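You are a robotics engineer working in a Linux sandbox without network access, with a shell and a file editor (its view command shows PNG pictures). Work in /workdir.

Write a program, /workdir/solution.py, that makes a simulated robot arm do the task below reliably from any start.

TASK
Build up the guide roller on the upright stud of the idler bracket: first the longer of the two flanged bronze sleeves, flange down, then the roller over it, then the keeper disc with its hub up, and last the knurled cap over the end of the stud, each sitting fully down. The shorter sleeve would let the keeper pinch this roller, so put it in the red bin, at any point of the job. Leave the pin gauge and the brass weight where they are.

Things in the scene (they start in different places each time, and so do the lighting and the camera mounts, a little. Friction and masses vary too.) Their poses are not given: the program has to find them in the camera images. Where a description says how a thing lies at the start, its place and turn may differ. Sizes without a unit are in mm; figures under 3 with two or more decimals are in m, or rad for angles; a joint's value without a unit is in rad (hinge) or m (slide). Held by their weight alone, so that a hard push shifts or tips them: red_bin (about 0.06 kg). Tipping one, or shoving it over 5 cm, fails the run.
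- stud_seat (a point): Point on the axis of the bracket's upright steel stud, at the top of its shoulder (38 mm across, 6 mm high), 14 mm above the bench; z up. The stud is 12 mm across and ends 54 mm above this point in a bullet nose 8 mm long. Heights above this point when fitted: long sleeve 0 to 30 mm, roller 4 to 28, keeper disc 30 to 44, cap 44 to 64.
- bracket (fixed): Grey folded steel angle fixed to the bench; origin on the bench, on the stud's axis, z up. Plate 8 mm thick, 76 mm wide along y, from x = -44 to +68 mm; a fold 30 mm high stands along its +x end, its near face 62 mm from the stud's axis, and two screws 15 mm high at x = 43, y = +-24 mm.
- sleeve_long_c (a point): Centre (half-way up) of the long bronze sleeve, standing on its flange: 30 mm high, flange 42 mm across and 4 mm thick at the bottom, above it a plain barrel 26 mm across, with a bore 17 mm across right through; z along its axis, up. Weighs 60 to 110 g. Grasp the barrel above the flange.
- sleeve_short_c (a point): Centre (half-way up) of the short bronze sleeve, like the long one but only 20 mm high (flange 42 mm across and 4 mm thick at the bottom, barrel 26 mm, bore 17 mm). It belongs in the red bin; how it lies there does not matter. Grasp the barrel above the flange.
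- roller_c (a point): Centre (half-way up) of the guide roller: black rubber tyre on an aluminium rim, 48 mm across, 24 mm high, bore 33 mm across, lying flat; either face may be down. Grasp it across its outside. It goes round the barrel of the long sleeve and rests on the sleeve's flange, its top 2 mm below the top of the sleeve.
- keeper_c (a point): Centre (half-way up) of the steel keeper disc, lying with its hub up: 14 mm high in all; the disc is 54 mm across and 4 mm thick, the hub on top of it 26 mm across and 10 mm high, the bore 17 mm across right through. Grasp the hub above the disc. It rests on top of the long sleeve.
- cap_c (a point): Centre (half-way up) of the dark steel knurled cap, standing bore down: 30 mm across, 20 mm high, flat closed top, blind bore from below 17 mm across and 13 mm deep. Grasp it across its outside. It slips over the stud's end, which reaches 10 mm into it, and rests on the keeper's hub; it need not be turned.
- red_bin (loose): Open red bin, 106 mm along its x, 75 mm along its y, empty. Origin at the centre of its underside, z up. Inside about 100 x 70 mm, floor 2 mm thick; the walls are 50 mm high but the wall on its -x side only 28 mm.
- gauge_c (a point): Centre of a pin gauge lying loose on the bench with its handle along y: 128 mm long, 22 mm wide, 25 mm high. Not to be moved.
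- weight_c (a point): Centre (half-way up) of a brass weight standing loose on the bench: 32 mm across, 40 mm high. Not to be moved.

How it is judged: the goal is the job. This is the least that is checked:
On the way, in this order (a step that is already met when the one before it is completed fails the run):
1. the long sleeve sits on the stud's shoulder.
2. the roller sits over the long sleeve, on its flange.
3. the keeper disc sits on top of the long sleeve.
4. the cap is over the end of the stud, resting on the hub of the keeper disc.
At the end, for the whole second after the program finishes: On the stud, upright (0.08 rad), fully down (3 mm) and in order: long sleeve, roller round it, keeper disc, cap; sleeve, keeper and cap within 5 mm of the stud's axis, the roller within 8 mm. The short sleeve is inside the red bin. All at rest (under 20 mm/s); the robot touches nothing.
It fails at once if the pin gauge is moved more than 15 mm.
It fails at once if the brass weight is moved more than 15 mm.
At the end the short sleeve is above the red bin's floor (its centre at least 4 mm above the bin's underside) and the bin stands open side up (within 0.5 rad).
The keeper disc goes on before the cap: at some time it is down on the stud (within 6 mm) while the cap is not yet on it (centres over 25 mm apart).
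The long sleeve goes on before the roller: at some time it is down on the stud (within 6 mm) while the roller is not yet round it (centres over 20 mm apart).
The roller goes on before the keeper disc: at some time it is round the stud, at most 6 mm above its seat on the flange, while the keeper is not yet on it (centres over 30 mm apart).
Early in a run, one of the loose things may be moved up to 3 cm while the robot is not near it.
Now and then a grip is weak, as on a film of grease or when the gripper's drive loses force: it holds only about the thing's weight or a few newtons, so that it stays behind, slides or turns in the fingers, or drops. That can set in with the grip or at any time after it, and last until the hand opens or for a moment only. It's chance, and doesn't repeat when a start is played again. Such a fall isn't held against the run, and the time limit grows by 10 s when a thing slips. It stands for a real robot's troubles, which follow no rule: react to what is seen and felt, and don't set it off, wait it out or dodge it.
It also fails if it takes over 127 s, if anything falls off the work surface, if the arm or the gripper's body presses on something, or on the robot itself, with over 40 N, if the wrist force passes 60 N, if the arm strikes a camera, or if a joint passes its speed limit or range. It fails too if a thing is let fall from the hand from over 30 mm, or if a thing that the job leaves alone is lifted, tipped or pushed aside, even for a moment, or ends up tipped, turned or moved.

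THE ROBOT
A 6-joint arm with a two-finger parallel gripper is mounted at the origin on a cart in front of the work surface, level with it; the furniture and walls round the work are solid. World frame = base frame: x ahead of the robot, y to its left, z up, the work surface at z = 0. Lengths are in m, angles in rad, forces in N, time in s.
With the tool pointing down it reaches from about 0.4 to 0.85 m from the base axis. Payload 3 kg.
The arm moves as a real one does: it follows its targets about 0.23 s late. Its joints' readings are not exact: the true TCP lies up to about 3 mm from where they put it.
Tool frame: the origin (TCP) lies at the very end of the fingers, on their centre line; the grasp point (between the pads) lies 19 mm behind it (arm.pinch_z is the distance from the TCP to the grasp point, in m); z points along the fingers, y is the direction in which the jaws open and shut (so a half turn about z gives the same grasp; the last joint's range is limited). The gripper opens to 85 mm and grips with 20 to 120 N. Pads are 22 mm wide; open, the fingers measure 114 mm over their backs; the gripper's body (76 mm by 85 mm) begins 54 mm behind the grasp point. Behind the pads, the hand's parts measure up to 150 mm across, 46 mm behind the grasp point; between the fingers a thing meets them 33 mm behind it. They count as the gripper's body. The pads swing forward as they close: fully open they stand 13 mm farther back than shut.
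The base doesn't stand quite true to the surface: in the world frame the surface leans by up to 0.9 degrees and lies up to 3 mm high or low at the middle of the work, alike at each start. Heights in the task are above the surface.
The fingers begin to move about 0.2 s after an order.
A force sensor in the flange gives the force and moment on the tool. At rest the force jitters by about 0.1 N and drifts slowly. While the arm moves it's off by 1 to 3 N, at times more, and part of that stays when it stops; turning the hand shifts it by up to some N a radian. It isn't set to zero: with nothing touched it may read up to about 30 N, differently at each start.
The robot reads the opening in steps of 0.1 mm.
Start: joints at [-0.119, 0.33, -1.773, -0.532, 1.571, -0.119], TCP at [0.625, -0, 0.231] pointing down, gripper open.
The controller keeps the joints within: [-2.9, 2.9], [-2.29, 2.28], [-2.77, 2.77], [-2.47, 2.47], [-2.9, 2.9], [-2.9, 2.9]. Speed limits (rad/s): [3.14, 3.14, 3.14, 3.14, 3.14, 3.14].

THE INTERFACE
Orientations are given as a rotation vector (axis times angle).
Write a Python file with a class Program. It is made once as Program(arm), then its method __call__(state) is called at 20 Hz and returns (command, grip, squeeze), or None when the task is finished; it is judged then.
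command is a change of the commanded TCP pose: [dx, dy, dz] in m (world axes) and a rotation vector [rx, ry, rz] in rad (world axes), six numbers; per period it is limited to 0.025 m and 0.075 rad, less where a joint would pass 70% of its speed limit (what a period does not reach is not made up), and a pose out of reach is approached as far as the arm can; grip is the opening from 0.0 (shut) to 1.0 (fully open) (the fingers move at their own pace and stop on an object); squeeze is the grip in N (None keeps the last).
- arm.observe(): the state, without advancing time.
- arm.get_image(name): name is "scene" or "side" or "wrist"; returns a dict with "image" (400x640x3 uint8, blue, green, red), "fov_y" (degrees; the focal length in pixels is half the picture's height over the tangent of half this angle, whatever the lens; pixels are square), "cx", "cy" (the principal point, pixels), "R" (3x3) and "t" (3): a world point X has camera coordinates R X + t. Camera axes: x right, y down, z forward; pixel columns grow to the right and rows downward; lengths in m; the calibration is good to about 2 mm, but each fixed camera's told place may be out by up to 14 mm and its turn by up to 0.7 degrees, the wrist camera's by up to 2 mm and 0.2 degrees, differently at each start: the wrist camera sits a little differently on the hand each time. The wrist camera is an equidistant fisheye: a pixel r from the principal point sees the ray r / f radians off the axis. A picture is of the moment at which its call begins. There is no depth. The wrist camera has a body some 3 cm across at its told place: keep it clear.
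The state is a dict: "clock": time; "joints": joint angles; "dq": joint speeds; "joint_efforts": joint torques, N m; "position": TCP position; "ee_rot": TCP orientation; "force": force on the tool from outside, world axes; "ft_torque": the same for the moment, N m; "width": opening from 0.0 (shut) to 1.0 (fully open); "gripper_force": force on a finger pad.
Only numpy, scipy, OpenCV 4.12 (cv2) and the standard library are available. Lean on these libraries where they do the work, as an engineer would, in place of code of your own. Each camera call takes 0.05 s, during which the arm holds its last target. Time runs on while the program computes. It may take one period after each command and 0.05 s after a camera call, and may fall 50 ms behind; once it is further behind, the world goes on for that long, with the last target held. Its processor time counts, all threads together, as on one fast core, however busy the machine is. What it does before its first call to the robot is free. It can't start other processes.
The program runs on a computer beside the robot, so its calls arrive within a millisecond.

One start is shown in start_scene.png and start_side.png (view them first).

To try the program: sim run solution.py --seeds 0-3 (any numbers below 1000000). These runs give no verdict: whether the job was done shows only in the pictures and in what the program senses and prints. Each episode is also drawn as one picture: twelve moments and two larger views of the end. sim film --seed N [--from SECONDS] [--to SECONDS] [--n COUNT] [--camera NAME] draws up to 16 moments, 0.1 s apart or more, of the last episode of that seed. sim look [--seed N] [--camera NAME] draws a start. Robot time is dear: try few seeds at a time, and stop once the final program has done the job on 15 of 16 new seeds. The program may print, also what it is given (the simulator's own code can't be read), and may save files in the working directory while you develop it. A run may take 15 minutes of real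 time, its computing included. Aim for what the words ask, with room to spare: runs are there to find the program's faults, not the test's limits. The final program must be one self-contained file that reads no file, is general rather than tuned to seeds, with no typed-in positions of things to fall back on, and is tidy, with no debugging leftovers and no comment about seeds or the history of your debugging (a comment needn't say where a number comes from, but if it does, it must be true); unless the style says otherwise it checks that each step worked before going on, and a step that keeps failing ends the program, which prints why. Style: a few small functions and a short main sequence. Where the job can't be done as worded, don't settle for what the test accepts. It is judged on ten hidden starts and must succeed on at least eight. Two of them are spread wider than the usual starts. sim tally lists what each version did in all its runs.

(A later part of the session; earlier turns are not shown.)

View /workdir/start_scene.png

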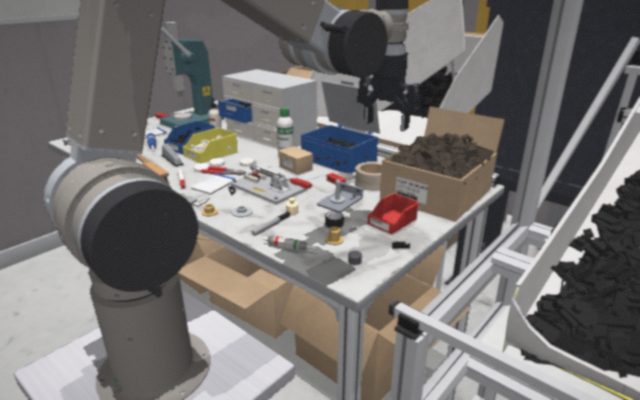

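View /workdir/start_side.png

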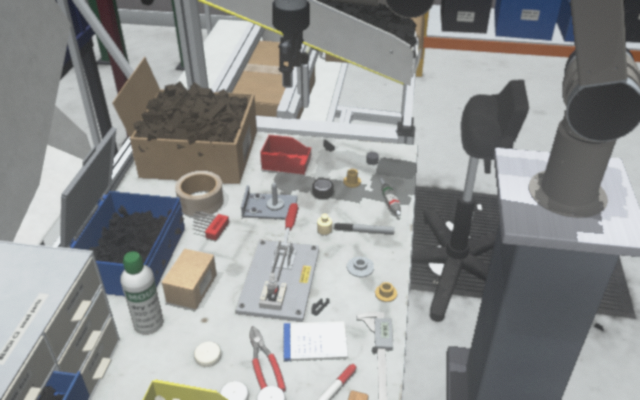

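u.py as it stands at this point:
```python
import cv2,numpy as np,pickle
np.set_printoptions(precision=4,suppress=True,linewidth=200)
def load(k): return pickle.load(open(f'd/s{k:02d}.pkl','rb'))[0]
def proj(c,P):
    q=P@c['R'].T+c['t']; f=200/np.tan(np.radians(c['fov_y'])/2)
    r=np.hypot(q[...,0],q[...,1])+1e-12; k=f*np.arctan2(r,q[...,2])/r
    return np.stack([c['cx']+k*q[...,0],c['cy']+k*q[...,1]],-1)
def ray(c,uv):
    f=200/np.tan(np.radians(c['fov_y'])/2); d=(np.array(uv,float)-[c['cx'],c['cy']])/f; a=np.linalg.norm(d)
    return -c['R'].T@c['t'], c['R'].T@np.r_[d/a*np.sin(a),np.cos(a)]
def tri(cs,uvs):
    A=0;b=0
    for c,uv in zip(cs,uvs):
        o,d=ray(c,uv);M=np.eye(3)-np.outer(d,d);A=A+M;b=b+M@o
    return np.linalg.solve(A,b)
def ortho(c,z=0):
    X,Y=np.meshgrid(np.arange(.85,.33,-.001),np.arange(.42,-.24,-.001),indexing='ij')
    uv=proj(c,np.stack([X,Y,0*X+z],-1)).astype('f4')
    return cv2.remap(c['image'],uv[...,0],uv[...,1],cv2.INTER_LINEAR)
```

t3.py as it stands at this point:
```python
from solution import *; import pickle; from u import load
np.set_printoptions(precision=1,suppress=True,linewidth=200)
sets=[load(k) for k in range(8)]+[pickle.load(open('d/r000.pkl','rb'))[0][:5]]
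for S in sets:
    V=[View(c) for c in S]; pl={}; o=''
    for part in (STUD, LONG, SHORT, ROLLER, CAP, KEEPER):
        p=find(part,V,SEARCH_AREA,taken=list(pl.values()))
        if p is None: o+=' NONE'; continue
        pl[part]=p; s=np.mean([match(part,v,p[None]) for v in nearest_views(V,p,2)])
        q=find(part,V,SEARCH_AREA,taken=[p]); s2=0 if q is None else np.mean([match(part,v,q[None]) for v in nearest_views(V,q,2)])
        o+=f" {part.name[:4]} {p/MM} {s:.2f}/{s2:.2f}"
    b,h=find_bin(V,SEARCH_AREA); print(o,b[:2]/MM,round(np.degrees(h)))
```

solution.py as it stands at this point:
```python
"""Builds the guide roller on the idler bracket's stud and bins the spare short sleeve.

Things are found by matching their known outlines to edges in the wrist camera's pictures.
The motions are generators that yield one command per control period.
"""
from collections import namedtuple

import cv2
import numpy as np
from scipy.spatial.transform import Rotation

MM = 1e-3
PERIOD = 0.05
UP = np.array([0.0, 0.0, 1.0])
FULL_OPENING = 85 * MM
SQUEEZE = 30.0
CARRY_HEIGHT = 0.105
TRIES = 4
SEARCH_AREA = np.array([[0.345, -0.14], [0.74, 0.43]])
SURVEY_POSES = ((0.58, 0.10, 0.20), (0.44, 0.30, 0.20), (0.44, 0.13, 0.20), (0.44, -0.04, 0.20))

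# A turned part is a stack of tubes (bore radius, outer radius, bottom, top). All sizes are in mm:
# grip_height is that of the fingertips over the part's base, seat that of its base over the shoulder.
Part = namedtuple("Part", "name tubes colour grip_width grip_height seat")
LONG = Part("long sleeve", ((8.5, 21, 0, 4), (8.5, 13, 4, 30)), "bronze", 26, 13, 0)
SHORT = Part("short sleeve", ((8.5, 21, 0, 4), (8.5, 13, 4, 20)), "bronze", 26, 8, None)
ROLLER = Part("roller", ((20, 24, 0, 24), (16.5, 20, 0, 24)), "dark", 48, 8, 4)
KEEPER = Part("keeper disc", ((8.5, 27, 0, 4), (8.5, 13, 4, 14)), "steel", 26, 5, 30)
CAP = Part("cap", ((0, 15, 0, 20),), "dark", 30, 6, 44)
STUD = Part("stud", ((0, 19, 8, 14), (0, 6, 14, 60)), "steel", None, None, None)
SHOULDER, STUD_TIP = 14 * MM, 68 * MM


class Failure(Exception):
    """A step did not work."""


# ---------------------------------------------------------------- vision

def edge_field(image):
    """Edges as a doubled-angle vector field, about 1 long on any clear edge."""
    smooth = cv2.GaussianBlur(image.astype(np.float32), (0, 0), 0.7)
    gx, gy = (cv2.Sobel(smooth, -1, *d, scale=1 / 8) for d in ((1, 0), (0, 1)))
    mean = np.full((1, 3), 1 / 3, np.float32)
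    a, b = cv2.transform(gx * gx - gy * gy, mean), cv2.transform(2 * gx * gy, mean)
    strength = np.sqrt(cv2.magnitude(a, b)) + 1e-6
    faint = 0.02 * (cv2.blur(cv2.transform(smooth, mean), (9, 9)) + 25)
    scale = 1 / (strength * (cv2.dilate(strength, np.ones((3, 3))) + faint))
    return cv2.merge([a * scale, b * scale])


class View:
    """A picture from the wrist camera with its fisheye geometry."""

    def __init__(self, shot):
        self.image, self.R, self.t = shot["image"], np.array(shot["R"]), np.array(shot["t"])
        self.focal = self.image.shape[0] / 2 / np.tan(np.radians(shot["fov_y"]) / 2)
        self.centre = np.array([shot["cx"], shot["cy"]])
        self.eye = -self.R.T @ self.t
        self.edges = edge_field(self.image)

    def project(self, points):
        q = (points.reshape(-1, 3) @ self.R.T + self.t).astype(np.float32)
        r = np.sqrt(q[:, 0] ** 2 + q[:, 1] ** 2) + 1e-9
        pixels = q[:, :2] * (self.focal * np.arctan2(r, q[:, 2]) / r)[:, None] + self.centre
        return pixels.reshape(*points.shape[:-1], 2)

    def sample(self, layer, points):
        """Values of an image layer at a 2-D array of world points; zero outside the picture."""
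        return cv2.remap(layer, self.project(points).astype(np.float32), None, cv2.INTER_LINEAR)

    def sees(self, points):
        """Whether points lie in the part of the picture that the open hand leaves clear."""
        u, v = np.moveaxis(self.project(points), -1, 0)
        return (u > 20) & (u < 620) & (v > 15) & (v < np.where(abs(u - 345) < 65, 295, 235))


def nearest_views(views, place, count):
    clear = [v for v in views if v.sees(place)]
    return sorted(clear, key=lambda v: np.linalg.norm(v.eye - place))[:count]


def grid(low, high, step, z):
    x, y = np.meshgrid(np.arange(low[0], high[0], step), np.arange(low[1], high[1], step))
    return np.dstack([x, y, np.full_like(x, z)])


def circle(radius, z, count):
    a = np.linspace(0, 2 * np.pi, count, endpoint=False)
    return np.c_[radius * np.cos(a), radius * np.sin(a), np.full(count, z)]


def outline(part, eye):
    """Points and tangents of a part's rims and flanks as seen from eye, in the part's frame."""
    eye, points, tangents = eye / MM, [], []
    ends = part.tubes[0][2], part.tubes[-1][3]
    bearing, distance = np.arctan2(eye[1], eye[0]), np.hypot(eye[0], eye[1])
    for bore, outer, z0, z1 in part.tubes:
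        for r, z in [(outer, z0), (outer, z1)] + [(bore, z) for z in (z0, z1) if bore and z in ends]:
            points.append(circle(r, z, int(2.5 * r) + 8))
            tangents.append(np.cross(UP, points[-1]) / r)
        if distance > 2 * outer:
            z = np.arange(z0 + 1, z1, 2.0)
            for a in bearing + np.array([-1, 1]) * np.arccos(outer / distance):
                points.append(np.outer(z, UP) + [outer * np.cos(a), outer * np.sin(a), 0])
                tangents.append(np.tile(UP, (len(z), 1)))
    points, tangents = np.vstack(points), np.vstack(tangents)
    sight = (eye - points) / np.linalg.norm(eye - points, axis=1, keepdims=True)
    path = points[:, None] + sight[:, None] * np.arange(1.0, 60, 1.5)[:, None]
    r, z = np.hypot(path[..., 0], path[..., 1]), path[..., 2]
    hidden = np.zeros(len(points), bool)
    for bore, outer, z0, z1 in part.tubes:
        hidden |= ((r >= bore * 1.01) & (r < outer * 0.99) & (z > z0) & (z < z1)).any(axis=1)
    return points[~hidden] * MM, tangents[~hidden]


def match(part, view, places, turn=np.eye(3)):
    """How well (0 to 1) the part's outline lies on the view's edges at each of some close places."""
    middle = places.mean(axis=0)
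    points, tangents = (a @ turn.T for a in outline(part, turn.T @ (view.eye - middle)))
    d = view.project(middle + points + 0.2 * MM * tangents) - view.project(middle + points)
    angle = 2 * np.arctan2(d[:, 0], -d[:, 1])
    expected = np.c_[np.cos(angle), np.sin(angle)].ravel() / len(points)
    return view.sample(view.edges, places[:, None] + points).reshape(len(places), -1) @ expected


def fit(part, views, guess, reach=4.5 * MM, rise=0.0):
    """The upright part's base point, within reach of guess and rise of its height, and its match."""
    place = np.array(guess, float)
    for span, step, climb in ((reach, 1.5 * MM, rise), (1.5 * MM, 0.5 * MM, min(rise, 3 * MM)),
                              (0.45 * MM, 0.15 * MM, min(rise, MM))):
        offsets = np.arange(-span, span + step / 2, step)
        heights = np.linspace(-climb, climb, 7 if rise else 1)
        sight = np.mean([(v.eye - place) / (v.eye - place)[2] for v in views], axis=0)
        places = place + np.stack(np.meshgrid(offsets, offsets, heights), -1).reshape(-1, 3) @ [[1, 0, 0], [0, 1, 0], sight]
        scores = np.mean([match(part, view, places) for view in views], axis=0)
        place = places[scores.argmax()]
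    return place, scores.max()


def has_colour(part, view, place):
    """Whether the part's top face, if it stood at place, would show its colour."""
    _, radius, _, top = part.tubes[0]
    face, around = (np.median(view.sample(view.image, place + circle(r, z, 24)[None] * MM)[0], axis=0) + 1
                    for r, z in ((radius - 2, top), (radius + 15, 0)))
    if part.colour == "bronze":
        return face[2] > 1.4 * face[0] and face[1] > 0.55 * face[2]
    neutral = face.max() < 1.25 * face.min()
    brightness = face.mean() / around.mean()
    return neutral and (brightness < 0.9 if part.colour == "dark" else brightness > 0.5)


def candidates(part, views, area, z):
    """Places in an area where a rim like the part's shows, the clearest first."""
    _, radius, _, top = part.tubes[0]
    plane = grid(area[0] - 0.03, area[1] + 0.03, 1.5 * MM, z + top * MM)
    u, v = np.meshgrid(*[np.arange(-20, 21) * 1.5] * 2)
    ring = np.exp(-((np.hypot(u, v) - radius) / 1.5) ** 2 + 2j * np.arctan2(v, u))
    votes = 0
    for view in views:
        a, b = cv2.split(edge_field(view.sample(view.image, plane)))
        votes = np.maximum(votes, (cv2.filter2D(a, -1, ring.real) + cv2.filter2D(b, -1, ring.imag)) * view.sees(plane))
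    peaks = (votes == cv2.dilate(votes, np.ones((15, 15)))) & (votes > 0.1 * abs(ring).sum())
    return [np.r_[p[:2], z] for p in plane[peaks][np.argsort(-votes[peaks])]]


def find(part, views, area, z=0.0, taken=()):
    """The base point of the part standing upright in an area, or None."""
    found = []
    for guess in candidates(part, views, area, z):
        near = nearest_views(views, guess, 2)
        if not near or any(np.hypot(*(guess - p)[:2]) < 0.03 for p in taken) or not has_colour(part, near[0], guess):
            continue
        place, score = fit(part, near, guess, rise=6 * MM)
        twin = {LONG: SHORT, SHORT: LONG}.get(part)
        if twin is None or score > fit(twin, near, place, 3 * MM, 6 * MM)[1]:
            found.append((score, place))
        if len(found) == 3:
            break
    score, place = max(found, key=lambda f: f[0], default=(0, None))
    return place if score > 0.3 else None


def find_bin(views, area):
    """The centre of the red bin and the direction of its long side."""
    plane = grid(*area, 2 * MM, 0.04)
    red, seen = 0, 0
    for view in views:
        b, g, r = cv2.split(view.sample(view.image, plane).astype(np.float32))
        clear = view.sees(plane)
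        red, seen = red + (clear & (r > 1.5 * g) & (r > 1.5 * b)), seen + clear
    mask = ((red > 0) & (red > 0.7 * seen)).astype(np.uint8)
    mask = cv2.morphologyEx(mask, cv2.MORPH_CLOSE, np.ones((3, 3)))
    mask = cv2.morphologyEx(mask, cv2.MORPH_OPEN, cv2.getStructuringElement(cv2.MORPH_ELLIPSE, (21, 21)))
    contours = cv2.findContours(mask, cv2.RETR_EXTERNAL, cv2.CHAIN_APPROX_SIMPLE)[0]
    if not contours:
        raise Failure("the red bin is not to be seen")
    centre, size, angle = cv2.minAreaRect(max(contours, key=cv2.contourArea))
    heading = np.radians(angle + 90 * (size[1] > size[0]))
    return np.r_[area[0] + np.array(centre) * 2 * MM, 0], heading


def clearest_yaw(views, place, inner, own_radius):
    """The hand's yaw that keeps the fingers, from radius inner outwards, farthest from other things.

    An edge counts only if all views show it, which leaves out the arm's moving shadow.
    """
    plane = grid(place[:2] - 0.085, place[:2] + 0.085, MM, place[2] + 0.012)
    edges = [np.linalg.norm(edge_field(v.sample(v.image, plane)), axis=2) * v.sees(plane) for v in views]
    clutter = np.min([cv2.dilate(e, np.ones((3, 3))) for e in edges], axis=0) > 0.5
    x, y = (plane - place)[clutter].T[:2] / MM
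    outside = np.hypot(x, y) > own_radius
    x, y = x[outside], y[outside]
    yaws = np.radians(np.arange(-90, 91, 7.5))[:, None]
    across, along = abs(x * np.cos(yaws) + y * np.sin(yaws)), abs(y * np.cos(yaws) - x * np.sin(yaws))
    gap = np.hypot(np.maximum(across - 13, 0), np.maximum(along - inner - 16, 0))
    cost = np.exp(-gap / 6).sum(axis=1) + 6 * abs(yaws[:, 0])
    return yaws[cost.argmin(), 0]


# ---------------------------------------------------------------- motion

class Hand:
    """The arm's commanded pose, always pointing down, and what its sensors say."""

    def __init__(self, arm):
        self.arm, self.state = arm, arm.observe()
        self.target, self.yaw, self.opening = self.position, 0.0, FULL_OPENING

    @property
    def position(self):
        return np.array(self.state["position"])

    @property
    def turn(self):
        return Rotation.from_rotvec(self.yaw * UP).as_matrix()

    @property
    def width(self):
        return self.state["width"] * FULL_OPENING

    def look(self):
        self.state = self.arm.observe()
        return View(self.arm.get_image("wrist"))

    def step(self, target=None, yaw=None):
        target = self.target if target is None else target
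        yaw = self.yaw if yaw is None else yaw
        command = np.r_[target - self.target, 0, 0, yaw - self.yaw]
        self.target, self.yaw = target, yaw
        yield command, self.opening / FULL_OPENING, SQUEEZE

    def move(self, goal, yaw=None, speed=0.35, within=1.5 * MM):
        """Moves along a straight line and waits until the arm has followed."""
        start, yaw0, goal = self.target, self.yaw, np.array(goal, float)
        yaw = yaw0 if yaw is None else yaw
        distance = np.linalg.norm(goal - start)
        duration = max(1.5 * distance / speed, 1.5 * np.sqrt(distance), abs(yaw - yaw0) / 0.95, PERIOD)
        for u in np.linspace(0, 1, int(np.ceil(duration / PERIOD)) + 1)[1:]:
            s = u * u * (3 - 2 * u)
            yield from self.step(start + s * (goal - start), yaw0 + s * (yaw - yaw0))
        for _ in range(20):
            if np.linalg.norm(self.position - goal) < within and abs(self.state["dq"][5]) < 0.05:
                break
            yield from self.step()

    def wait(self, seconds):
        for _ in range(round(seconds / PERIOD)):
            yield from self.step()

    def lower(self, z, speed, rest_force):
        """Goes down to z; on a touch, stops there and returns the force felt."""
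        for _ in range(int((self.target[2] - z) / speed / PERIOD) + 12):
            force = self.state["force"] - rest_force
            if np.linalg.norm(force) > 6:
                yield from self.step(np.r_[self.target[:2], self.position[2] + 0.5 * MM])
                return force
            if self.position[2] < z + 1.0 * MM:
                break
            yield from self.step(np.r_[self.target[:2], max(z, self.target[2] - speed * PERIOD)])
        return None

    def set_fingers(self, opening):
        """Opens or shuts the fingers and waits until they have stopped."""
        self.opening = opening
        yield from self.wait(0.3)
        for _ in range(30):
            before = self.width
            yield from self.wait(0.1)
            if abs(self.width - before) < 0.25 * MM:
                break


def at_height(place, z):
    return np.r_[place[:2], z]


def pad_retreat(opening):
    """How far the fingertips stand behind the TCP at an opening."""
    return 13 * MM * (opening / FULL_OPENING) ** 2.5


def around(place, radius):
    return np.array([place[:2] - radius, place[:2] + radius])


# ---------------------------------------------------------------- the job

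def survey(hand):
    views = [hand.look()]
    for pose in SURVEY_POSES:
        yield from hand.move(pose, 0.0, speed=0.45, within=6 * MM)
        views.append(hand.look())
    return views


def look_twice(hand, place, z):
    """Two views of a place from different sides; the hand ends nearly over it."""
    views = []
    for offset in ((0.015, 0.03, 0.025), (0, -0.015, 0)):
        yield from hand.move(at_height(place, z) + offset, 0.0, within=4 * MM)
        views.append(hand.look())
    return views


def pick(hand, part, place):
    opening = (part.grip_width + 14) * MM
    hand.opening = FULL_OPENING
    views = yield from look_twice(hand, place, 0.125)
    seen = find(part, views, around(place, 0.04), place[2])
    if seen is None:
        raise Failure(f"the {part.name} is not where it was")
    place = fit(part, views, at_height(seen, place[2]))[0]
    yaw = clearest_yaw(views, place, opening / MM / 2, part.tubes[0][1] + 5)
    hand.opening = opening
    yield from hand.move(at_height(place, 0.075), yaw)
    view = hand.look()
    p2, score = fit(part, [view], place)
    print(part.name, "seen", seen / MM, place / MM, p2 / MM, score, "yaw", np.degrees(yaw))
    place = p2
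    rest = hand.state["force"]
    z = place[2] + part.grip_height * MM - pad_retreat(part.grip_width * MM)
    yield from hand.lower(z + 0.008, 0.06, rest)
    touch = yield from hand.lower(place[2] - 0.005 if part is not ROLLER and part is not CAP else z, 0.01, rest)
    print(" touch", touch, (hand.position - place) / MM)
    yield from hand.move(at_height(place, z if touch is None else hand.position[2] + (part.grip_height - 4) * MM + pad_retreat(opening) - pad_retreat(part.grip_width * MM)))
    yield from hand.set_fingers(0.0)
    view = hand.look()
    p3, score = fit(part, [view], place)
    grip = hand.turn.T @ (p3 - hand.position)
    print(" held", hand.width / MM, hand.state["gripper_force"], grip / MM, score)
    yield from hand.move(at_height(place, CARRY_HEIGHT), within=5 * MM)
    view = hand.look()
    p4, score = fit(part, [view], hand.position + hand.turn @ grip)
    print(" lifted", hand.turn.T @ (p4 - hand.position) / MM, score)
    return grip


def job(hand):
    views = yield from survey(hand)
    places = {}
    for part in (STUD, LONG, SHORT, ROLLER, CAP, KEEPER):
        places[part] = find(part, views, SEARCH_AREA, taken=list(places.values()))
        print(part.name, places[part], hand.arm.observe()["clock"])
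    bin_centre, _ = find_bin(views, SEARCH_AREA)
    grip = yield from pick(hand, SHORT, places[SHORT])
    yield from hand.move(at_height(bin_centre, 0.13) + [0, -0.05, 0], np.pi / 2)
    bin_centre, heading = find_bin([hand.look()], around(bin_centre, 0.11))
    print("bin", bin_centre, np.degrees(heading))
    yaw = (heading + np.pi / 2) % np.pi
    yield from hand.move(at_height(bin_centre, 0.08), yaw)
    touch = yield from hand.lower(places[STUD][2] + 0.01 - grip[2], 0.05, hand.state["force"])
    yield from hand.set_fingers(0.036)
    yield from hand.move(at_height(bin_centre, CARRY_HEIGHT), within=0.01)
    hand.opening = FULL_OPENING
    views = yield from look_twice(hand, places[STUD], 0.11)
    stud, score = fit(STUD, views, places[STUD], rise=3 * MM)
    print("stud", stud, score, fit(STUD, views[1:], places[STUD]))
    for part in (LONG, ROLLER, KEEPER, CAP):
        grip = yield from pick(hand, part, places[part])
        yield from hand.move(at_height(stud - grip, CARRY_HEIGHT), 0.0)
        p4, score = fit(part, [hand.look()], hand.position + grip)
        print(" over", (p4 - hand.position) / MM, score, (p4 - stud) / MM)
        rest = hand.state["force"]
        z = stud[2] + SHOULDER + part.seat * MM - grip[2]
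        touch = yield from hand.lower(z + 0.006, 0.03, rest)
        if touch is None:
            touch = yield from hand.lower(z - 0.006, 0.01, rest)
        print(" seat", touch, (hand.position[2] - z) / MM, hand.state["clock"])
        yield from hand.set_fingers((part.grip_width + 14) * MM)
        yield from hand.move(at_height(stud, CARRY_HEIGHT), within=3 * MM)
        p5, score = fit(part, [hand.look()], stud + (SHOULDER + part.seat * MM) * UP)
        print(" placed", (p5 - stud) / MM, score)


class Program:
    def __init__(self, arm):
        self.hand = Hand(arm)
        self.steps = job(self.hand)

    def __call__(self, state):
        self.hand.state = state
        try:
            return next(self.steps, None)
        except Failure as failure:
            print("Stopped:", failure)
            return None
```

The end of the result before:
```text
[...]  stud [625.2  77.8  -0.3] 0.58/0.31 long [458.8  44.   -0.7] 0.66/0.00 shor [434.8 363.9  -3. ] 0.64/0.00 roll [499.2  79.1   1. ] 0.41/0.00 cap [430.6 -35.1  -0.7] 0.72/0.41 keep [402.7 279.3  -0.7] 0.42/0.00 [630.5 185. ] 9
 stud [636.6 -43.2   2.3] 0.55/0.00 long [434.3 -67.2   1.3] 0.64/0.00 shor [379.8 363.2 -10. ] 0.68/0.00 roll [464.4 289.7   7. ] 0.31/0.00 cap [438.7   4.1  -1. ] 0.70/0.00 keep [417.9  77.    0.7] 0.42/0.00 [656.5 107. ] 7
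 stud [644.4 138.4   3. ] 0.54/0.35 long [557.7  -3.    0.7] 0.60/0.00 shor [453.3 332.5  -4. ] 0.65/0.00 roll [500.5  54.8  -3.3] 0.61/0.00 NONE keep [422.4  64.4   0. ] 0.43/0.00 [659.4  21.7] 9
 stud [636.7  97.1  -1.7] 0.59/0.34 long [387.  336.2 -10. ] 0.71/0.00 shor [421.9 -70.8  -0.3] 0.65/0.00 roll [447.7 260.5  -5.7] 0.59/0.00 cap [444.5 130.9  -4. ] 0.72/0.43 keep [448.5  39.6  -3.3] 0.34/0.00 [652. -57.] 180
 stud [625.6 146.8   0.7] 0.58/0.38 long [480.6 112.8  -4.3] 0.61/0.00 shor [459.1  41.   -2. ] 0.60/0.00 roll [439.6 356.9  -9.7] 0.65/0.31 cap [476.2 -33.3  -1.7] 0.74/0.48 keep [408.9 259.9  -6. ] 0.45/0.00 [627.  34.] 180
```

```bash
cd /workdir; python3 - <<'E'
s=open('solution.py').read()
head=s[:s.index("# ---------------------------------------------------------------- motion")]
head=head.replace('''# grip_height is that of the fingertips over the part's base, seat that of its base over the shoulder.
Part = namedtuple("Part", "name tubes colour grip_width grip_height seat")
LONG = Part("long sleeve", ((8.5, 21, 0, 4), (8.5, 13, 4, 30)), "bronze", 26, 13, 0)
SHORT = Part("short sleeve", ((8.5, 21, 0, 4), (8.5, 13, 4, 20)), "bronze", 26, 8, None)
ROLLER = Part("roller", ((20, 24, 0, 24), (16.5, 20, 0, 24)), "dark", 48, 8, 4)
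KEEPER = Part("keeper disc", ((8.5, 27, 0, 4), (8.5, 13, 4, 14)), "steel", 26, 5, 30)
CAP = Part("cap", ((0, 15, 0, 20),), "dark", 30, 6, 44)
STUD = Part("stud", ((0, 19, 8, 14), (0, 6, 14, 60)), "steel", None, None, None)
SHOULDER, STUD_TIP = 14 * MM, 68 * MM
''','''# ledge is where the descending fingertips land (on a flange, or on the bench) and grip_height where
# they hold, both over the part's base; seat is the height of the fitted part's base over the bench.
Part = namedtuple("Part", "name tubes colour grip_width ledge grip_height seat", defaults=[None] * 4)
LONG = Part("long sleeve", ((8.5, 21, 0, 4), (8.5, 13, 4, 30)), "bronze", 26, 4, 12, 14)
SHORT = Part("short sleeve", ((8.5, 21, 0, 4), (8.5, 13, 4, 20)), "bronze", 26, 4, 6)
ROLLER = Part("roller", ((19.6, 24, 0, 24), (16.5, 19.6, 0, 24)), "dark", 48, 0, 7, 18)
KEEPER = Part("keeper disc", ((8.5, 27, 0, 4), (8.5, 13, 4, 14)), "steel", 26, 4, 4.7, 44)
CAP = Part("cap", ((0, 15, 0, 20),), "dark", 30, 0, 4, 58)
STUD = Part("stud", ((0, 19, 8, 14), (0, 6, 14, 60)), "steel")
STUD_TIP = 68 * MM
''')
head=head.replace('''    """A step did not work."""
''','''    """A step did not work."""
''')
a=head.index("def fit("); b=head.index("def has_colour")
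head=head[:a]+'''def fit(part, view, guess, reach=4.5 * MM, rise=0.0, turn=np.eye(3)):
    """The part's base point, within reach of guess and within rise of its height, and its match."""
    place = np.array(guess, float)
    axes = np.array([[1, 0, 0], [0, 1, 0], (view.eye - place) / (view.eye - place)[2]])
    for span, step, climb in ((reach, 1.5 * MM, rise), (MM, 0.5 * MM, rise / 3), (0.3 * MM, 0.15 * MM, rise / 9)):
        offsets = np.arange(-span, span + step / 2, step)
        heights = np.linspace(-climb, climb, 5 if rise else 1)
        places = place + np.stack(np.meshgrid(offsets, offsets, heights), -1).reshape(-1, 3) @ axes
        scores = match(part, view, places, turn)
        place = places[scores.argmax()]
    return place, scores.max()


'''+head[b:]
a=head.index("def find(")
head=head[:a]+'''def find(part, views, area, taken=()):
    """The base point of the part standing upright in an area, away from the taken places, or None."""
    twin, found = {LONG: SHORT, SHORT: LONG}.get(part), []
    for guess in candidates(part, views, area):
        near = nearest_views(views, guess, 2)
        if any(np.hypot(*(guess - p)[:2]) < 0.03 for p in taken) or not any(has_colour(part, v, guess) for v in near):
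            continue
        fits = [fit(part, view, guess, rise=8 * MM) for view in near]
        rivals = [fit(twin, view, guess, rise=8 * MM)[1] for view in near] if twin else [0]
        place, score = max(fits, key=lambda f: f[1])
        if score > max(rivals):
            found.append((score, place))
        if len(found) == 3:
            break
    score, place = max(found, key=lambda f: f[0], default=(0, None))
    return place if score > SURE[part.colour] else None


def colour_mask(view, plane, colour):
    b, g, r = cv2.split(view.sample(view.image, plane).astype(np.float32))
    red = (r > 1.5 * g) & (r > 1.5 * b) & (r > 30)
    return view.sees(plane) & (red if colour == "red" else (r > 1.4 * b) & (g > 1.2 * b) & ~red)


def find_bin(views, area):
    """The centre of the red bin and the direction of its long side."""
    plane = grid(*area, 2 * MM, 0.04)
    red, seen = sum(colour_mask(v, plane, "red") for v in views), sum(v.sees(plane) for v in views)
    mask = cv2.morphologyEx((red > 0.7 * seen).astype(np.uint8), cv2.MORPH_CLOSE, np.ones((3, 3)))
    mask = cv2.morphologyEx(mask, cv2.MORPH_OPEN, cv2.getStructuringElement(cv2.MORPH_ELLIPSE, (21, 21)))
    contours = cv2.findContours(mask, cv2.RETR_EXTERNAL, cv2.CHAIN_APPROX_SIMPLE)[0]
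    if not contours:
        raise Failure("the red bin is not to be seen")
    centre, size, angle = cv2.minAreaRect(max(contours, key=cv2.contourArea))
    return np.r_[area[0] + np.array(centre) * 2 * MM, 0], np.radians(angle + 90 * (size[1] > size[0]))


def low_clutter(views, place, own_radius):
    """Points of things around a place. An edge counts if all views show it, unlike the arm's shadow."""
    plane = grid(*around(place, 0.085), MM, 0.01)
    edges = [np.linalg.norm(edge_field(v.sample(v.image, plane)), axis=2) * v.sees(plane) for v in views]
    points = plane[np.min([cv2.dilate(e, np.ones((3, 3))) for e in edges], axis=0) > 0.5]
    return points[np.hypot(*(points - place).T[:2]) > own_radius]


def tall_clutter(view, place):
    """Points in and close around the red things (bin, clamp handle), which can reach the knuckles."""
    plane = grid(*around(place, 0.1), 2 * MM, 0.045)
    red = cv2.morphologyEx(colour_mask(view, plane, "red").astype(np.uint8), cv2.MORPH_OPEN, np.ones((7, 7)))
    return plane[cv2.dilate(red, cv2.getStructuringElement(cv2.MORPH_ELLIPSE, (11, 11))) > 0]


def clearest_yaw(clutter, place, opening, shunned=()):
    """The hand's yaw that keeps the fingers farthest from the clutter; a small turn is preferred."""
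    x, y = (clutter - place).T[:2]
    yaws = np.radians(np.arange(-90, 91, 7.5))
    cos, sin = np.cos(yaws)[:, None], np.sin(yaws)[:, None]
    across, along = abs(x * cos + y * sin), abs(y * cos - x * sin)
    gap = np.hypot(np.maximum(across - 13 * MM, 0), np.maximum(along - opening / 2 - 16 * MM, 0))
    cost = np.exp(-gap / (6 * MM)).sum(axis=1) + 6 * abs(yaws)
    for yaw in shunned:
        cost += 1e4 * (abs(np.sin(yaws - yaw)) < 0.5)
    return yaws[cost.argmin()]


'''
head=head.replace("def candidates(part, views, area, z):","def candidates(part, views, area):").replace("1.5 * MM, z + top * MM)","1.5 * MM, top * MM)").replace("[np.r_[p[:2], z] for","[at_height(p, 0) for")
head=head.replace("def grid(low","""def at_height(place, z):
    return np.r_[place[:2], z]


def around(place, radius):
    return np.array([place[:2] - radius, place[:2] + radius])


def grid(low""")
head=head.replace("STUD_TIP = 68 * MM\n",'STUD_TIP = 68 * MM\nSURE = {"bronze": 0.42, "dark": 0.52, "steel": 0.33}\n')
head=head.replace("TRIES = 4\n","TRIES = 4\nTOUCH = 6.0\nCAMERA = np.array([0.07, 0.011, 0.0])\n")
tail='''# ---------------------------------------------------------------- motion

class Hand:
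    """The arm's commanded pose, always pointing down, and what its sensors say."""

    def __init__(self, arm):
        self.arm, self.state = arm, arm.observe()
        self.target, self.yaw, self.opening = self.position, 0.0, FULL_OPENING
        self.held = None

    @property
    def position(self):
        return np.array(self.state["position"])

    @property
    def width(self):
        return self.state["width"] * FULL_OPENING

    def look(self):
        self.state = self.arm.observe()
        return View(self.arm.get_image("wrist"))

    def step(self, target=None, yaw=None):
        if self.held and self.width < (self.held.grip_width - 6) * MM:
            part, self.held = self.held, None
            raise Failure(f"the {part.name} slipped out of the fingers")
        target = self.target if target is None else target
        yaw = self.yaw if yaw is None else yaw
        command = np.r_[target - self.target, 0, 0, yaw - self.yaw]
        self.target, self.yaw = target, yaw
        yield command, self.opening / FULL_OPENING, SQUEEZE

    def wait(self, seconds):
        for _ in range(round(seconds / PERIOD)):
            yield from self.step()

    def move(self, goal, yaw=None, within=1.5 * MM):
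        """Moves along a straight line and waits until the arm has followed to within a distance."""
        start, yaw0, goal = self.target, self.yaw, np.array(goal, float)
        yaw = yaw0 if yaw is None else yaw
        distance = np.linalg.norm(goal - start)
        duration = max(1.5 * distance / TOP_SPEED, 1.5 * np.sqrt(distance), abs(yaw - yaw0) / 0.95, PERIOD)
        for u in np.linspace(0, 1, int(np.ceil(duration / PERIOD)) + 1)[1:]:
            s = u * u * (3 - 2 * u)
            yield from self.step(start + s * (goal - start), yaw0 + s * (yaw - yaw0))
        for _ in range(20):
            if np.linalg.norm(self.position - goal) < within and abs(self.state["dq"][5]) < 30 * within:
                break
            yield from self.step()

    def rise(self):
        yield from self.move(at_height(self.target, max(self.target[2], CARRY_HEIGHT)), within=0.012)

    def feel_down(self, z, margin):
        """Descends, slowly within margin of z, and stops at a touch. Returns its force, or None."""
        rest, floor = np.array(self.state["force"]), z - margin
        for _ in range(200):
            force = self.state["force"] - rest
            if np.linalg.norm(force) > TOUCH:
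                yield from self.step(at_height(self.target, self.position[2] + 0.5 * MM))
                return force
            if self.position[2] < floor:
                break
            speed = 0.03 if self.target[2] > z + margin / 2 else 0.014
            yield from self.step(self.target - speed * PERIOD * UP)
        return None

    def set_fingers(self, opening):
        """Opens or shuts the fingers and waits until they have stopped."""
        self.opening, self.held = opening, None
        yield from self.wait(0.3)
        for _ in range(30):
            before = self.width
            yield from self.wait(0.1)
            if abs(self.width - before) < 0.25 * MM:
                break


def turned(yaw):
    return Rotation.from_rotvec(yaw * UP).as_matrix()


def pad_retreat(opening):
    """How far the fingertips stand behind the TCP at an opening."""
    return 13 * MM * (opening / FULL_OPENING) ** 2.5


def clear_opening(part):
    return (part.grip_width + 11) * MM


# ---------------------------------------------------------------- looking

def survey(hand):
    hand.opening = FULL_OPENING
    views = [hand.look()]
    for pose in SURVEY_POSES:
        yield from hand.move(pose, 0.0, within=0.012)
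        views.append(hand.look())
    return views


def look_twice(hand, place):
    """Two views of a place from a little apart."""
    hand.opening, views = FULL_OPENING, []
    for offset in ((0.01, 0.025, 0.15), (-0.02, -0.01, 0.13)):
        yield from hand.move(at_height(place, 0) + offset, 0.0, within=0.012)
        views.append(hand.look())
    return views


def look_down_on(hand, place, yaw, z):
    """A view from straight above a place, so that its height does not affect where it appears."""
    goal = place - turned(yaw) @ CAMERA
    goal *= max(1, NEAREST_REACH / np.hypot(*goal[:2]))
    yield from hand.move(at_height(goal, z), yaw, within=2.5 * MM)
    return hand.look()


def in_hand(hand, part):
    """The held part's base in the hand's frame as the camera sees it, its tilt and its match."""
    view, turn, fits = hand.look(), turned(hand.yaw), []
    pads = hand.position + 8 * MM * UP
    for tilt in np.radians([0, -8, 8, -18, 18]):
        pose = turn @ Rotation.from_rotvec([0, tilt, 0]).as_matrix()
        place, score = fit(part, view, pads - (part.grip_height + 13) * MM * pose[:, 2], 6 * MM, 8 * MM, pose)
        fits.append((turn.T @ (place - hand.position), tilt, score + 0.03 * (tilt == 0)))
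    print("   in hand", [round(float(f[2]), 2) for f in fits], max(fits, key=lambda f: f[2])[0] / MM, round(hand.width / MM, 1), round(hand.state["gripper_force"]))
    return max(fits, key=lambda f: f[2])


# ---------------------------------------------------------------- the job

class Job:
    """The steps of the job, and where things were last seen."""

    def __init__(self, hand):
        self.hand, self.places, self.homes, self.blocked = hand, {}, {}, []

    def find_everything(self):
        views = yield from survey(self.hand)
        for part in (STUD, LONG, SHORT, ROLLER, CAP, KEEPER):
            place = find(part, views, SEARCH_AREA, self.places.values())
            print(part.name, None if place is None else place / MM)
            if place is not None:
                self.places[part] = place
        if STUD not in self.places:
            raise Failure("the stud is not to be seen")
        self.bin = find_bin(views, SEARCH_AREA)[0]

    def measure_stud(self):
        """Finds the stud's axis and a yaw with room for the fingers there."""
        stud = at_height(self.places[STUD], 0)
        view = yield from look_down_on(self.hand, stud, 0.0, CARRY_HEIGHT)
        self.stud_yaw = clearest_yaw(tall_clutter(view, stud), stud, clear_opening(ROLLER))
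        if self.stud_yaw:
            view = yield from look_down_on(self.hand, stud, self.stud_yaw, CARRY_HEIGHT)
        self.stud, score = fit(STUD, view, stud, 9 * MM)
        print("stud", self.stud / MM, score, np.degrees(self.stud_yaw))
        if score < SURE["steel"]:
            raise Failure("the stud is not where it was seen")

    def locate(self, part):
        """Finds a part afresh, near its last place or else anywhere. Returns its place and two close views."""
        for _ in range(2):
            if part in self.places:
                views = yield from look_twice(self.hand, self.places[part])
                place = find(part, views, around(self.places[part], 0.06), [self.places[STUD]])
                if place is not None:
                    return place, views
            if _ == 0:
                place = find(part, (yield from survey(self.hand)), SEARCH_AREA, [self.places[STUD]])
                self.places.pop(part, None)
                if place is not None:
                    self.places[part] = place
        raise Failure(f"the {part.name} is not to be seen standing upright")

    def pick(self, part):
        """Grasps and lifts a part. Returns its base in the hand's frame, as measured and as it looks."""
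        hand, opening = self.hand, clear_opening(part)
        place, views = yield from self.locate(part)
        place = self.places[part] = fit(part, views[1], at_height(place, 0), 6 * MM)[0]
        clutter = np.vstack([low_clutter(views, place, (part.tubes[0][1] + 6) * MM), tall_clutter(views[1], place)])
        yaw = clearest_yaw(clutter, place, opening, self.blocked)
        hand.opening = opening
        view = yield from look_down_on(hand, place, yaw, 0.09)
        place, score = fit(part, view, place, 6 * MM)
        print(part.name, round(hand.state["clock"], 1), place / MM, round(score, 2), "yaw", round(np.degrees(yaw)))
        yield from hand.move(at_height(place, 0.07), within=0.01)
        yield from hand.move(at_height(place, 0.048), within=5 * MM)
        landing = part.ledge * MM - pad_retreat(opening)
        touch = yield from hand.feel_down(landing - 3 * MM, 12 * MM)
        bench = hand.position[2] - landing
        print("   bench", touch, bench / MM)
        if touch is None or bench > 11 * MM:
            self.blocked.append(yaw)
            raise Failure(f"the fingers do not get down beside the {part.name}")
        place = fit(part, view, at_height(place, bench))[0]
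        self.homes.setdefault(part, place)
        yield from hand.move(place + (part.grip_height * MM - pad_retreat(part.grip_width * MM)) * UP)
        yield from hand.set_fingers(0.0)
        if abs(hand.width / MM - part.grip_width) > 5:
            raise Failure(f"the fingers did not close on the {part.name}")
        hand.held = part
        seen = in_hand(hand, part)[0]
        offset = turned(yaw).T @ (place - hand.position)
        offset[1] = seen[1]
        print("   offset", offset / MM)
        yield from hand.rise()
        return offset, seen

    def check_grip(self, part, offset, seen):
        """The held part's offset, allowing for any slide since it was grasped."""
        now, tilt, score = in_hand(self.hand, part)
        if tilt or score < 0.33:
            raise Failure(f"the {part.name} has turned in the fingers")
        return offset + (now - seen) * (np.linalg.norm(now - seen) > 2.5 * MM)

    def bin_part(self, part):
        hand = self.hand
        offset, seen = yield from self.pick(part)
        side = np.pi / 2 * (1 if hand.yaw >= 0 else -1)
        view = yield from look_down_on(hand, self.bin, side, 0.13)
        self.bin, heading = find_bin([view], around(self.bin, 0.11))
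        print("bin", self.bin / MM, np.degrees(heading))
        yaw = side + (heading + np.pi / 2) % np.pi - np.pi / 2
        yield from hand.move(at_height(self.bin, 0.085), yaw, within=4 * MM)
        yield from hand.move(at_height(self.bin, 0.06), within=4 * MM)
        touch = yield from hand.feel_down(0.008 - offset[2], 0.0)
        if touch is not None and hand.position[2] + offset[2] > 0.02:
            raise Failure(f"the {part.name} does not go into the bin")
        yield from hand.set_fingers(clear_opening(part))
        yield from hand.rise()
        if not self.is_binned():
            raise Failure(f"the {part.name} is not in the bin")

    def is_binned(self):
        n = colour_mask(self.hand.look(), grid(*around(self.bin, 0.035), MM, 0.01), "bronze").sum()
        print("   bronze", n)
        return n > 300

    def lower_onto_stud(self, part, z):
        """Lowers the held part to its seat, at TCP height z, giving way sideways where it catches."""
        hand = self.hand
        for _ in range(5):
            force = yield from hand.feel_down(z, 9 * MM)
            excess = hand.position[2] - z
            print("   seat", force, excess / MM)
            if force is None:
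                raise Failure(f"the {part.name} found no seat")
            if excess < (7 if part is LONG else 2.5) * MM:
                return
            yield from hand.move(hand.target + 3 * MM * UP)
            yield from hand.move(hand.target + 1.5 * MM * np.r_[force[:2], 0] / np.hypot(*force[:2]))
        if excess > 7 * MM:
            raise Failure(f"the {part.name} does not go down the stud")

    def mount(self, part):
        hand = self.hand
        offset, seen = yield from self.pick(part)
        yield from hand.move(at_height(self.stud - turned(self.stud_yaw) @ offset, CARRY_HEIGHT), self.stud_yaw, within=6 * MM)
        offset = turned(self.stud_yaw) @ self.check_grip(part, offset, seen)
        yield from hand.move(at_height(self.stud, STUD_TIP + 8 * MM) - offset)
        yield from self.lower_onto_stud(part, self.stud[2] + part.seat * MM - offset[2])
        if part is LONG:
            self.stud[2] = hand.position[2] + offset[2] - part.seat * MM
        yield from hand.set_fingers(clear_opening(part))
        yield from hand.rise()
        if not self.is_mounted(part):
            raise Failure(f"the {part.name} is not on its seat")

    def is_mounted(self, part):
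        seat = self.stud + part.seat * MM * UP
        place, score = fit(part, self.hand.look(), seat, 6 * MM)
        print("   mounted", (place - seat) / MM, round(score, 2))
        return score > 0.42 and np.linalg.norm(place - seat) < (8 if part is ROLLER else 5.5) * MM

    def recover(self, part):
        """Empties the hand after a failed step. Tells whether the part is where it belongs after all."""
        hand = self.hand
        if hand.held:
            yield from hand.rise()
            yield from hand.move(at_height(self.homes[part], CARRY_HEIGHT))
            yield from hand.move(at_height(self.homes[part], 0.05))
            yield from hand.feel_down(part.grip_height * MM, 0.015)
        self.places[part] = at_height(hand.position, 0)
        yield from hand.set_fingers(clear_opening(part))
        yield from hand.rise()
        goal = self.bin if part is SHORT else self.stud
        if np.hypot(*(hand.position - goal)[:2]) > 0.08:
            return False
        yield from hand.move(at_height(goal, CARRY_HEIGHT), within=5 * MM)
        return self.is_binned() if part is SHORT else self.is_mounted(part)

    def insist(self, step, part):
        """Repeats a step with a part until it has worked."""
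        self.blocked, failed = [], False
        for _ in range(TRIES):
            try:
                if not (failed and (yield from self.recover(part))):
                    yield from step(part)
                return
            except Failure as failure:
                print(f"{self.hand.state['clock']:.1f} s: {failure}")
                failed = True
        raise Failure(f"gave up on the {part.name} after {TRIES} tries")

    def run(self):
        yield from self.find_everything()
        yield from self.insist(self.bin_part, SHORT)
        yield from self.measure_stud()
        for part in (LONG, ROLLER, KEEPER, CAP):
            yield from self.insist(self.mount, part)
        print("Done: the roller is built up and the short sleeve is in the bin.")


class Program:
    def __init__(self, arm):
        self.hand = Hand(arm)
        self.steps = Job(self.hand).run()

    def __call__(self, state):
        self.hand.state = state
        try:
            return next(self.steps, None)
        except Failure as failure:
            print("Stopped:", failure)
            return None
'''
head=head.replace("TRIES = 4\n","TOP_SPEED = 0.4\nNEAREST_REACH = 0.38\nTRIES = 4\n")
open('solution.py','w').write(head+tail)
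E
cat > t3.py <<'E'
from solution import *; import pickle,time; from u import load
np.set_printoptions(precision=1,suppress=True,linewidth=200)
sets=[load(k) for k in range(8)]+[pickle.load(open('d/r000.pkl','rb'))[0][:5]]
for S in sets:
    V=[View(c) for c in S]; pl={}; o=''
    for part in (STUD, LONG, SHORT, ROLLER, CAP, KEEPER):
        p=find(part,V,SEARCH_AREA,taken=list(pl.values()))
        if p is None: o+=' NONE'; continue
        sc=lambda p:max([match(part,v,p[None])[0] for v in nearest_views(V,p,2)])
        k=dict(SURE); SURE.update(dict.fromkeys(k,0)); q=find(part,V,SEARCH_AREA,taken=[p]+list(pl.values())); SURE.update(k)
        pl[part]=p; o+=f" {part.name[:4]} {p/MM} {sc(p):.2f}/{0 if q is None else sc(q):.2f}"
    b,h=find_bin(V,SEARCH_AREA); print(o,b[:2]/MM,round(np.degrees(h)))
E
python3 t3.py
```

```text
 stud [633.5 -36.8 -11.1] 0.68/0.38 long [472.7 337.2 -11.1] 0.69/0.22 shor [498.  -65.3  -9.3] 0.64/0.16 roll [436.9  21.4 -11.6] 0.75/0.21 cap [420.5 102.9  -6.2] 0.74/0.33 keep [401.7 262.    5.3] 0.39/0.19 [588.8  80.1] 166
 stud [616.4 156.6 -11.6] 0.63/0.46 long [449.4  28.3  -8.4] 0.71/0.21 shor [409.3 301.2 -11.6] 0.69/0.15 roll [499.8 -22.5 -11.6] 0.72/0.20 cap [484.1 -96.7  -8. ] 0.75/0.39 keep [379.5 366.3  -6.2] 0.50/0.23 [614.6  35.7] 6
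 stud [629.2 143.4 -11.6] 0.63/0.31 long [481.1 110.6  -8.4] 0.67/0.22 shor [458.3  36.9  -8.9] 0.66/0.21 roll [438.7 358.  -11.6] 0.71/0.22 cap [472.9 -35.1  -7.6] 0.70/0.36 keep [405.9 265.5 -11.6] 0.53/0.24 [627.  34.] 180
 stud [634.5 -73.5 -11.6] 0.65/0.31 long [388.7 364.8  -9.3] 0.69/0.17 shor [491.7 -53.6  -5.8] 0.62/0.15 roll [436.6 305.  -11.6] 0.73/0.20 cap [562.1   5.7  -4.9] 0.75/0.32 keep [428.4  94.6  -2.2] 0.45/0.25 [557.  88.] 171
 stud [628.7  82.2 -11.6] 0.62/0.38 long [457.8  44.8  -3.6] 0.68/0.22 shor [432.  372.6 -10.2] 0.67/0.17 NONE cap [428.5 -41.4  -8.4] 0.77/0.47 keep [398.5 287.5 -10.2] 0.49/0.41 [630.5 185. ] 9
 stud [640.1 -43.7 -11.6] 0.66/0.33 long [432.8 -72.1  -4. ] 0.71/0.27 shor [380.1 362.4  -9.3] 0.68/0.19 roll [459.9 267.9 -11.6] 0.71/0.23 cap [433.9   2.9  -7.6] 0.71/0.39 keep [416.4  74.7  -4.4] 0.47/0.26 [656.5 107. ] 7
 stud [643.6 141.1 -11.6] 0.61/0.38 long [558.4  -2.3  -9.8] 0.63/0.23 shor [451.4 339.2 -10.2] 0.67/0.17 roll [499.9  56.7  -9.8] 0.77/0.17 NONE keep [420.8  62.   -4.9] 0.45/0.26 [659.4  21.7] 9
 stud [636.   97.8  -8.9] 0.61/0.37 long [386.2 337.9 -11.6] 0.71/0.21 shor [419.3 -77.7  -8. ] 0.69/0.15 roll [445.6 266.5 -11.6] 0.70/0.18 cap [443.9 130.   -7.1] 0.75/0.40 keep [448.   38.8  -4.9] 0.40/0.24 [652. -57.] 180
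 stud [624.7 147.7 -10.7] 0.64/0.44 long [480.  115.1  -9.8] 0.66/0.20 shor [458.7  39.8  -6.2] 0.65/0.17 roll [439.2 356.8 -11.6] 0.74/0.17 cap [476.2 -33.2  -1.8] 0.78/0.35 keep [407.1 262.5 -11.6] 0.52/0.21 [627.  34.] 180
```

```bash
cd /workdir; cat > t4.py <<'E'
import solution as so
from solution import *; import pickle,time; from u import load
np.set_printoptions(precision=1,suppress=True,linewidth=200)
V=[View(c) for c in load(4)]
for g in candidates(ROLLER,V,SEARCH_AREA)[:6]:
    n=nearest_views(V,g,2); print(g/MM,[(V.index(v),has_colour(ROLLER,v,g),fit(ROLLER,v,g,rise=8*MM)) for v in n])
V=[View(c) for c in load(0)]
for g in candidates(KEEPER,V,SEARCH_AREA)[:8]:
    n=nearest_views(V,g,2); print(g/MM,[(V.index(v),has_colour(KEEPER,v,g),round(fit(KEEPER,v,g,rise=8*MM)[1],2)) for v in n])
S,L=pickle.load(open('d/r000.pkl','rb')); V=[View(c) for c in S]
for part,i,g,zt in [(SHORT,5,(461,42,-4),-3.9),(LONG,13,(482,113,-4),-3.65),(ROLLER,20,(442,356,-5),-5.1),(KEEPER,27,(411,261,-5),-4.9),(CAP,34,(478,-32,-3),-3.2),(STUD,10,(625,146,-3),-2.5)]:
    g=np.array(g)*MM; print(part.name,zt)
    for k in (1,.985,.97,.955):
        P=part._replace(tubes=tuple((a*k,b*k,c,d) for a,b,c,d in part.tubes))
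        print('  ',k,[(round(float(p[2]/MM),1),round(float(s),2)) for p,s in (fit(P,V[j],g,rise=8*MM) for j in (range(i,i+4) if part is not STUD else (0,1,11,12)))])
E
python3 t4.py
```

```text
[505.5  79.    0. ] [(1, np.True_, (array([0.5, 0.1, 0. ]), np.float64(0.3609212298079859))), (2, np.True_, (array([ 0.5,  0.1, -0. ]), np.float64(0.43032156848587666)))]
[411.  260.5   0. ] [(2, np.False_, (array([ 0.4,  0.3, -0. ]), np.float64(0.08122712335306741))), (1, np.False_, (array([0.4, 0.2, 0. ]), np.float64(0.24942954635479628)))]
[462.   53.5   0. ] [(1, np.False_, (array([0.5, 0. , 0. ]), np.float64(0.2567194204023824))), (2, np.False_, (array([ 0.5,  0. , -0. ]), np.float64(0.2851244288465412)))]
[412.5 278.5   0. ] [(2, np.False_, (array([ 0.4,  0.3, -0. ]), np.float64(0.18956320248280847))), (1, np.False_, (array([ 0.4,  0.3, -0. ]), np.float64(0.18394739349082587)))]
[444. 343.   0.] [(2, np.False_, (array([0.4, 0.3, 0. ]), np.float64(0.18967817128219455))), (1, np.False_, (array([ 0.4,  0.4, -0. ]), np.float64(0.2816486315284872)))]
[429.  -21.5   0. ] [(1, np.True_, (array([ 0.4, -0. , -0. ]), np.float64(0.11866754805723681))), (2, np.True_, (array([ 0.4, -0. ,  0. ]), np.float64(0.19632055153137198)))]
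[436.5  20.5   0. ] [(1, np.False_, np.float64(0.45)), (2, np.False_, np.float64(0.34))]
[400.5 262.    0. ] [(2, np.True_, np.float64(0.39)), (1, np.True_, np.float64(0.1))]
[646.5 145.    0. ] [(3, np.True_, np.float64(0.15)), (2, np.True_, np.float64(0.13))]
[639. 157.   0.] [(3, np.True_, np.float64(0.08)), (2, np.True_, np.float64(0.13))]
[463.5 326.5   0. ] [(2, np.True_, np.float64(0.23)), (1, np.False_, np.float64(0.2))]
[493.5 -62.    0. ] [(1, np.True_, np.float64(0.31)), (0, np.False_, np.float64(0.32))]
[507. -65.   0.] [(1, np.True_, np.float64(0.23)), (0, np.True_, np.float64(0.24))]
[657. 130.   0.] [(3, np.True_, np.float64(0.19)), (0, np.True_, np.float64(0.13))]
short sleeve -3.9
   1 [(-8.4, 0.66), (-8.9, 0.64), (-6.7, 0.66), (-7.6, 0.54)]
   0.985 [(-4.4, 0.66), (-4.9, 0.64), (-3.6, 0.65), (-7.1, 0.55)]
   0.97 [(0.4, 0.66), (-0.9, 0.64), (0.9, 0.65), (-5.3, 0.54)]
   0.955 [(4.9, 0.66), (2.7, 0.63), (4.4, 0.65), (-3.1, 0.53)]
long sleeve -3.65
   1 [(-6.2, 0.67), (-6.7, 0.64), (-5.8, 0.65), (-8.9, 0.58)]
   0.985 [(-2.2, 0.67), (-4.0, 0.64), (-4.4, 0.65), (-6.7, 0.58)]
   0.97 [(1.3, 0.66), (0.9, 0.64), (-0.4, 0.65), (-5.3, 0.57)]
   0.955 [(5.3, 0.66), (4.0, 0.64), (3.1, 0.64), (-3.6, 0.56)]
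roller -5.1
   1 [(-12.6, 0.77), (-12.6, 0.78), (-11.2, 0.75), (-9.9, 0.66)]
   0.985 [(-8.6, 0.77), (-8.6, 0.78), (-8.6, 0.75), (-8.1, 0.66)]
   0.97 [(-4.1, 0.77), (-5.0, 0.77), (-5.0, 0.75), (-6.3, 0.65)]
   0.955 [(-0.1, 0.77), (-1.0, 0.77), (-1.9, 0.74), (-4.1, 0.64)]
keeper disc -4.9
   1 [(-14.8, 0.56), (-13.0, 0.57), (-12.1, 0.57), (-9.4, 0.47)]
   0.985 [(-10.3, 0.56), (-9.0, 0.57), (-9.0, 0.57), (-7.7, 0.46)]
   0.97 [(-5.9, 0.56), (-4.6, 0.57), (-5.4, 0.57), (-5.4, 0.46)]
   0.955 [(-1.4, 0.56), (-0.6, 0.57), (-2.3, 0.56), (-3.2, 0.45)]
cap -3.2
   1 [(-7.0, 0.71), (-7.4, 0.73), (-5.2, 0.72), (-9.2, 0.66)]
   0.985 [(-3.4, 0.71), (-3.4, 0.73), (-2.6, 0.72), (-7.4, 0.66)]
   0.97 [(1.4, 0.71), (0.6, 0.73), (0.6, 0.72), (-10.6, 0.57)]
   0.955 [(5.9, 0.7), (5.0, 0.73), (2.8, 0.72), (-3.4, 0.64)]
stud -2.5
   1 [(-11.0, 0.59), (-9.2, 0.64), (-10.1, 0.58), (-7.4, 0.61)]
   0.985 [(-6.6, 0.59), (-2.6, 0.64), (-6.1, 0.59), (-4.8, 0.62)]
   0.97 [(1.4, 0.59), (1.4, 0.64), (-2.1, 0.59), (-1.2, 0.63)]
   0.955 [(4.6, 0.6), (5.9, 0.65), (2.3, 0.59), (1.9, 0.62)]
```

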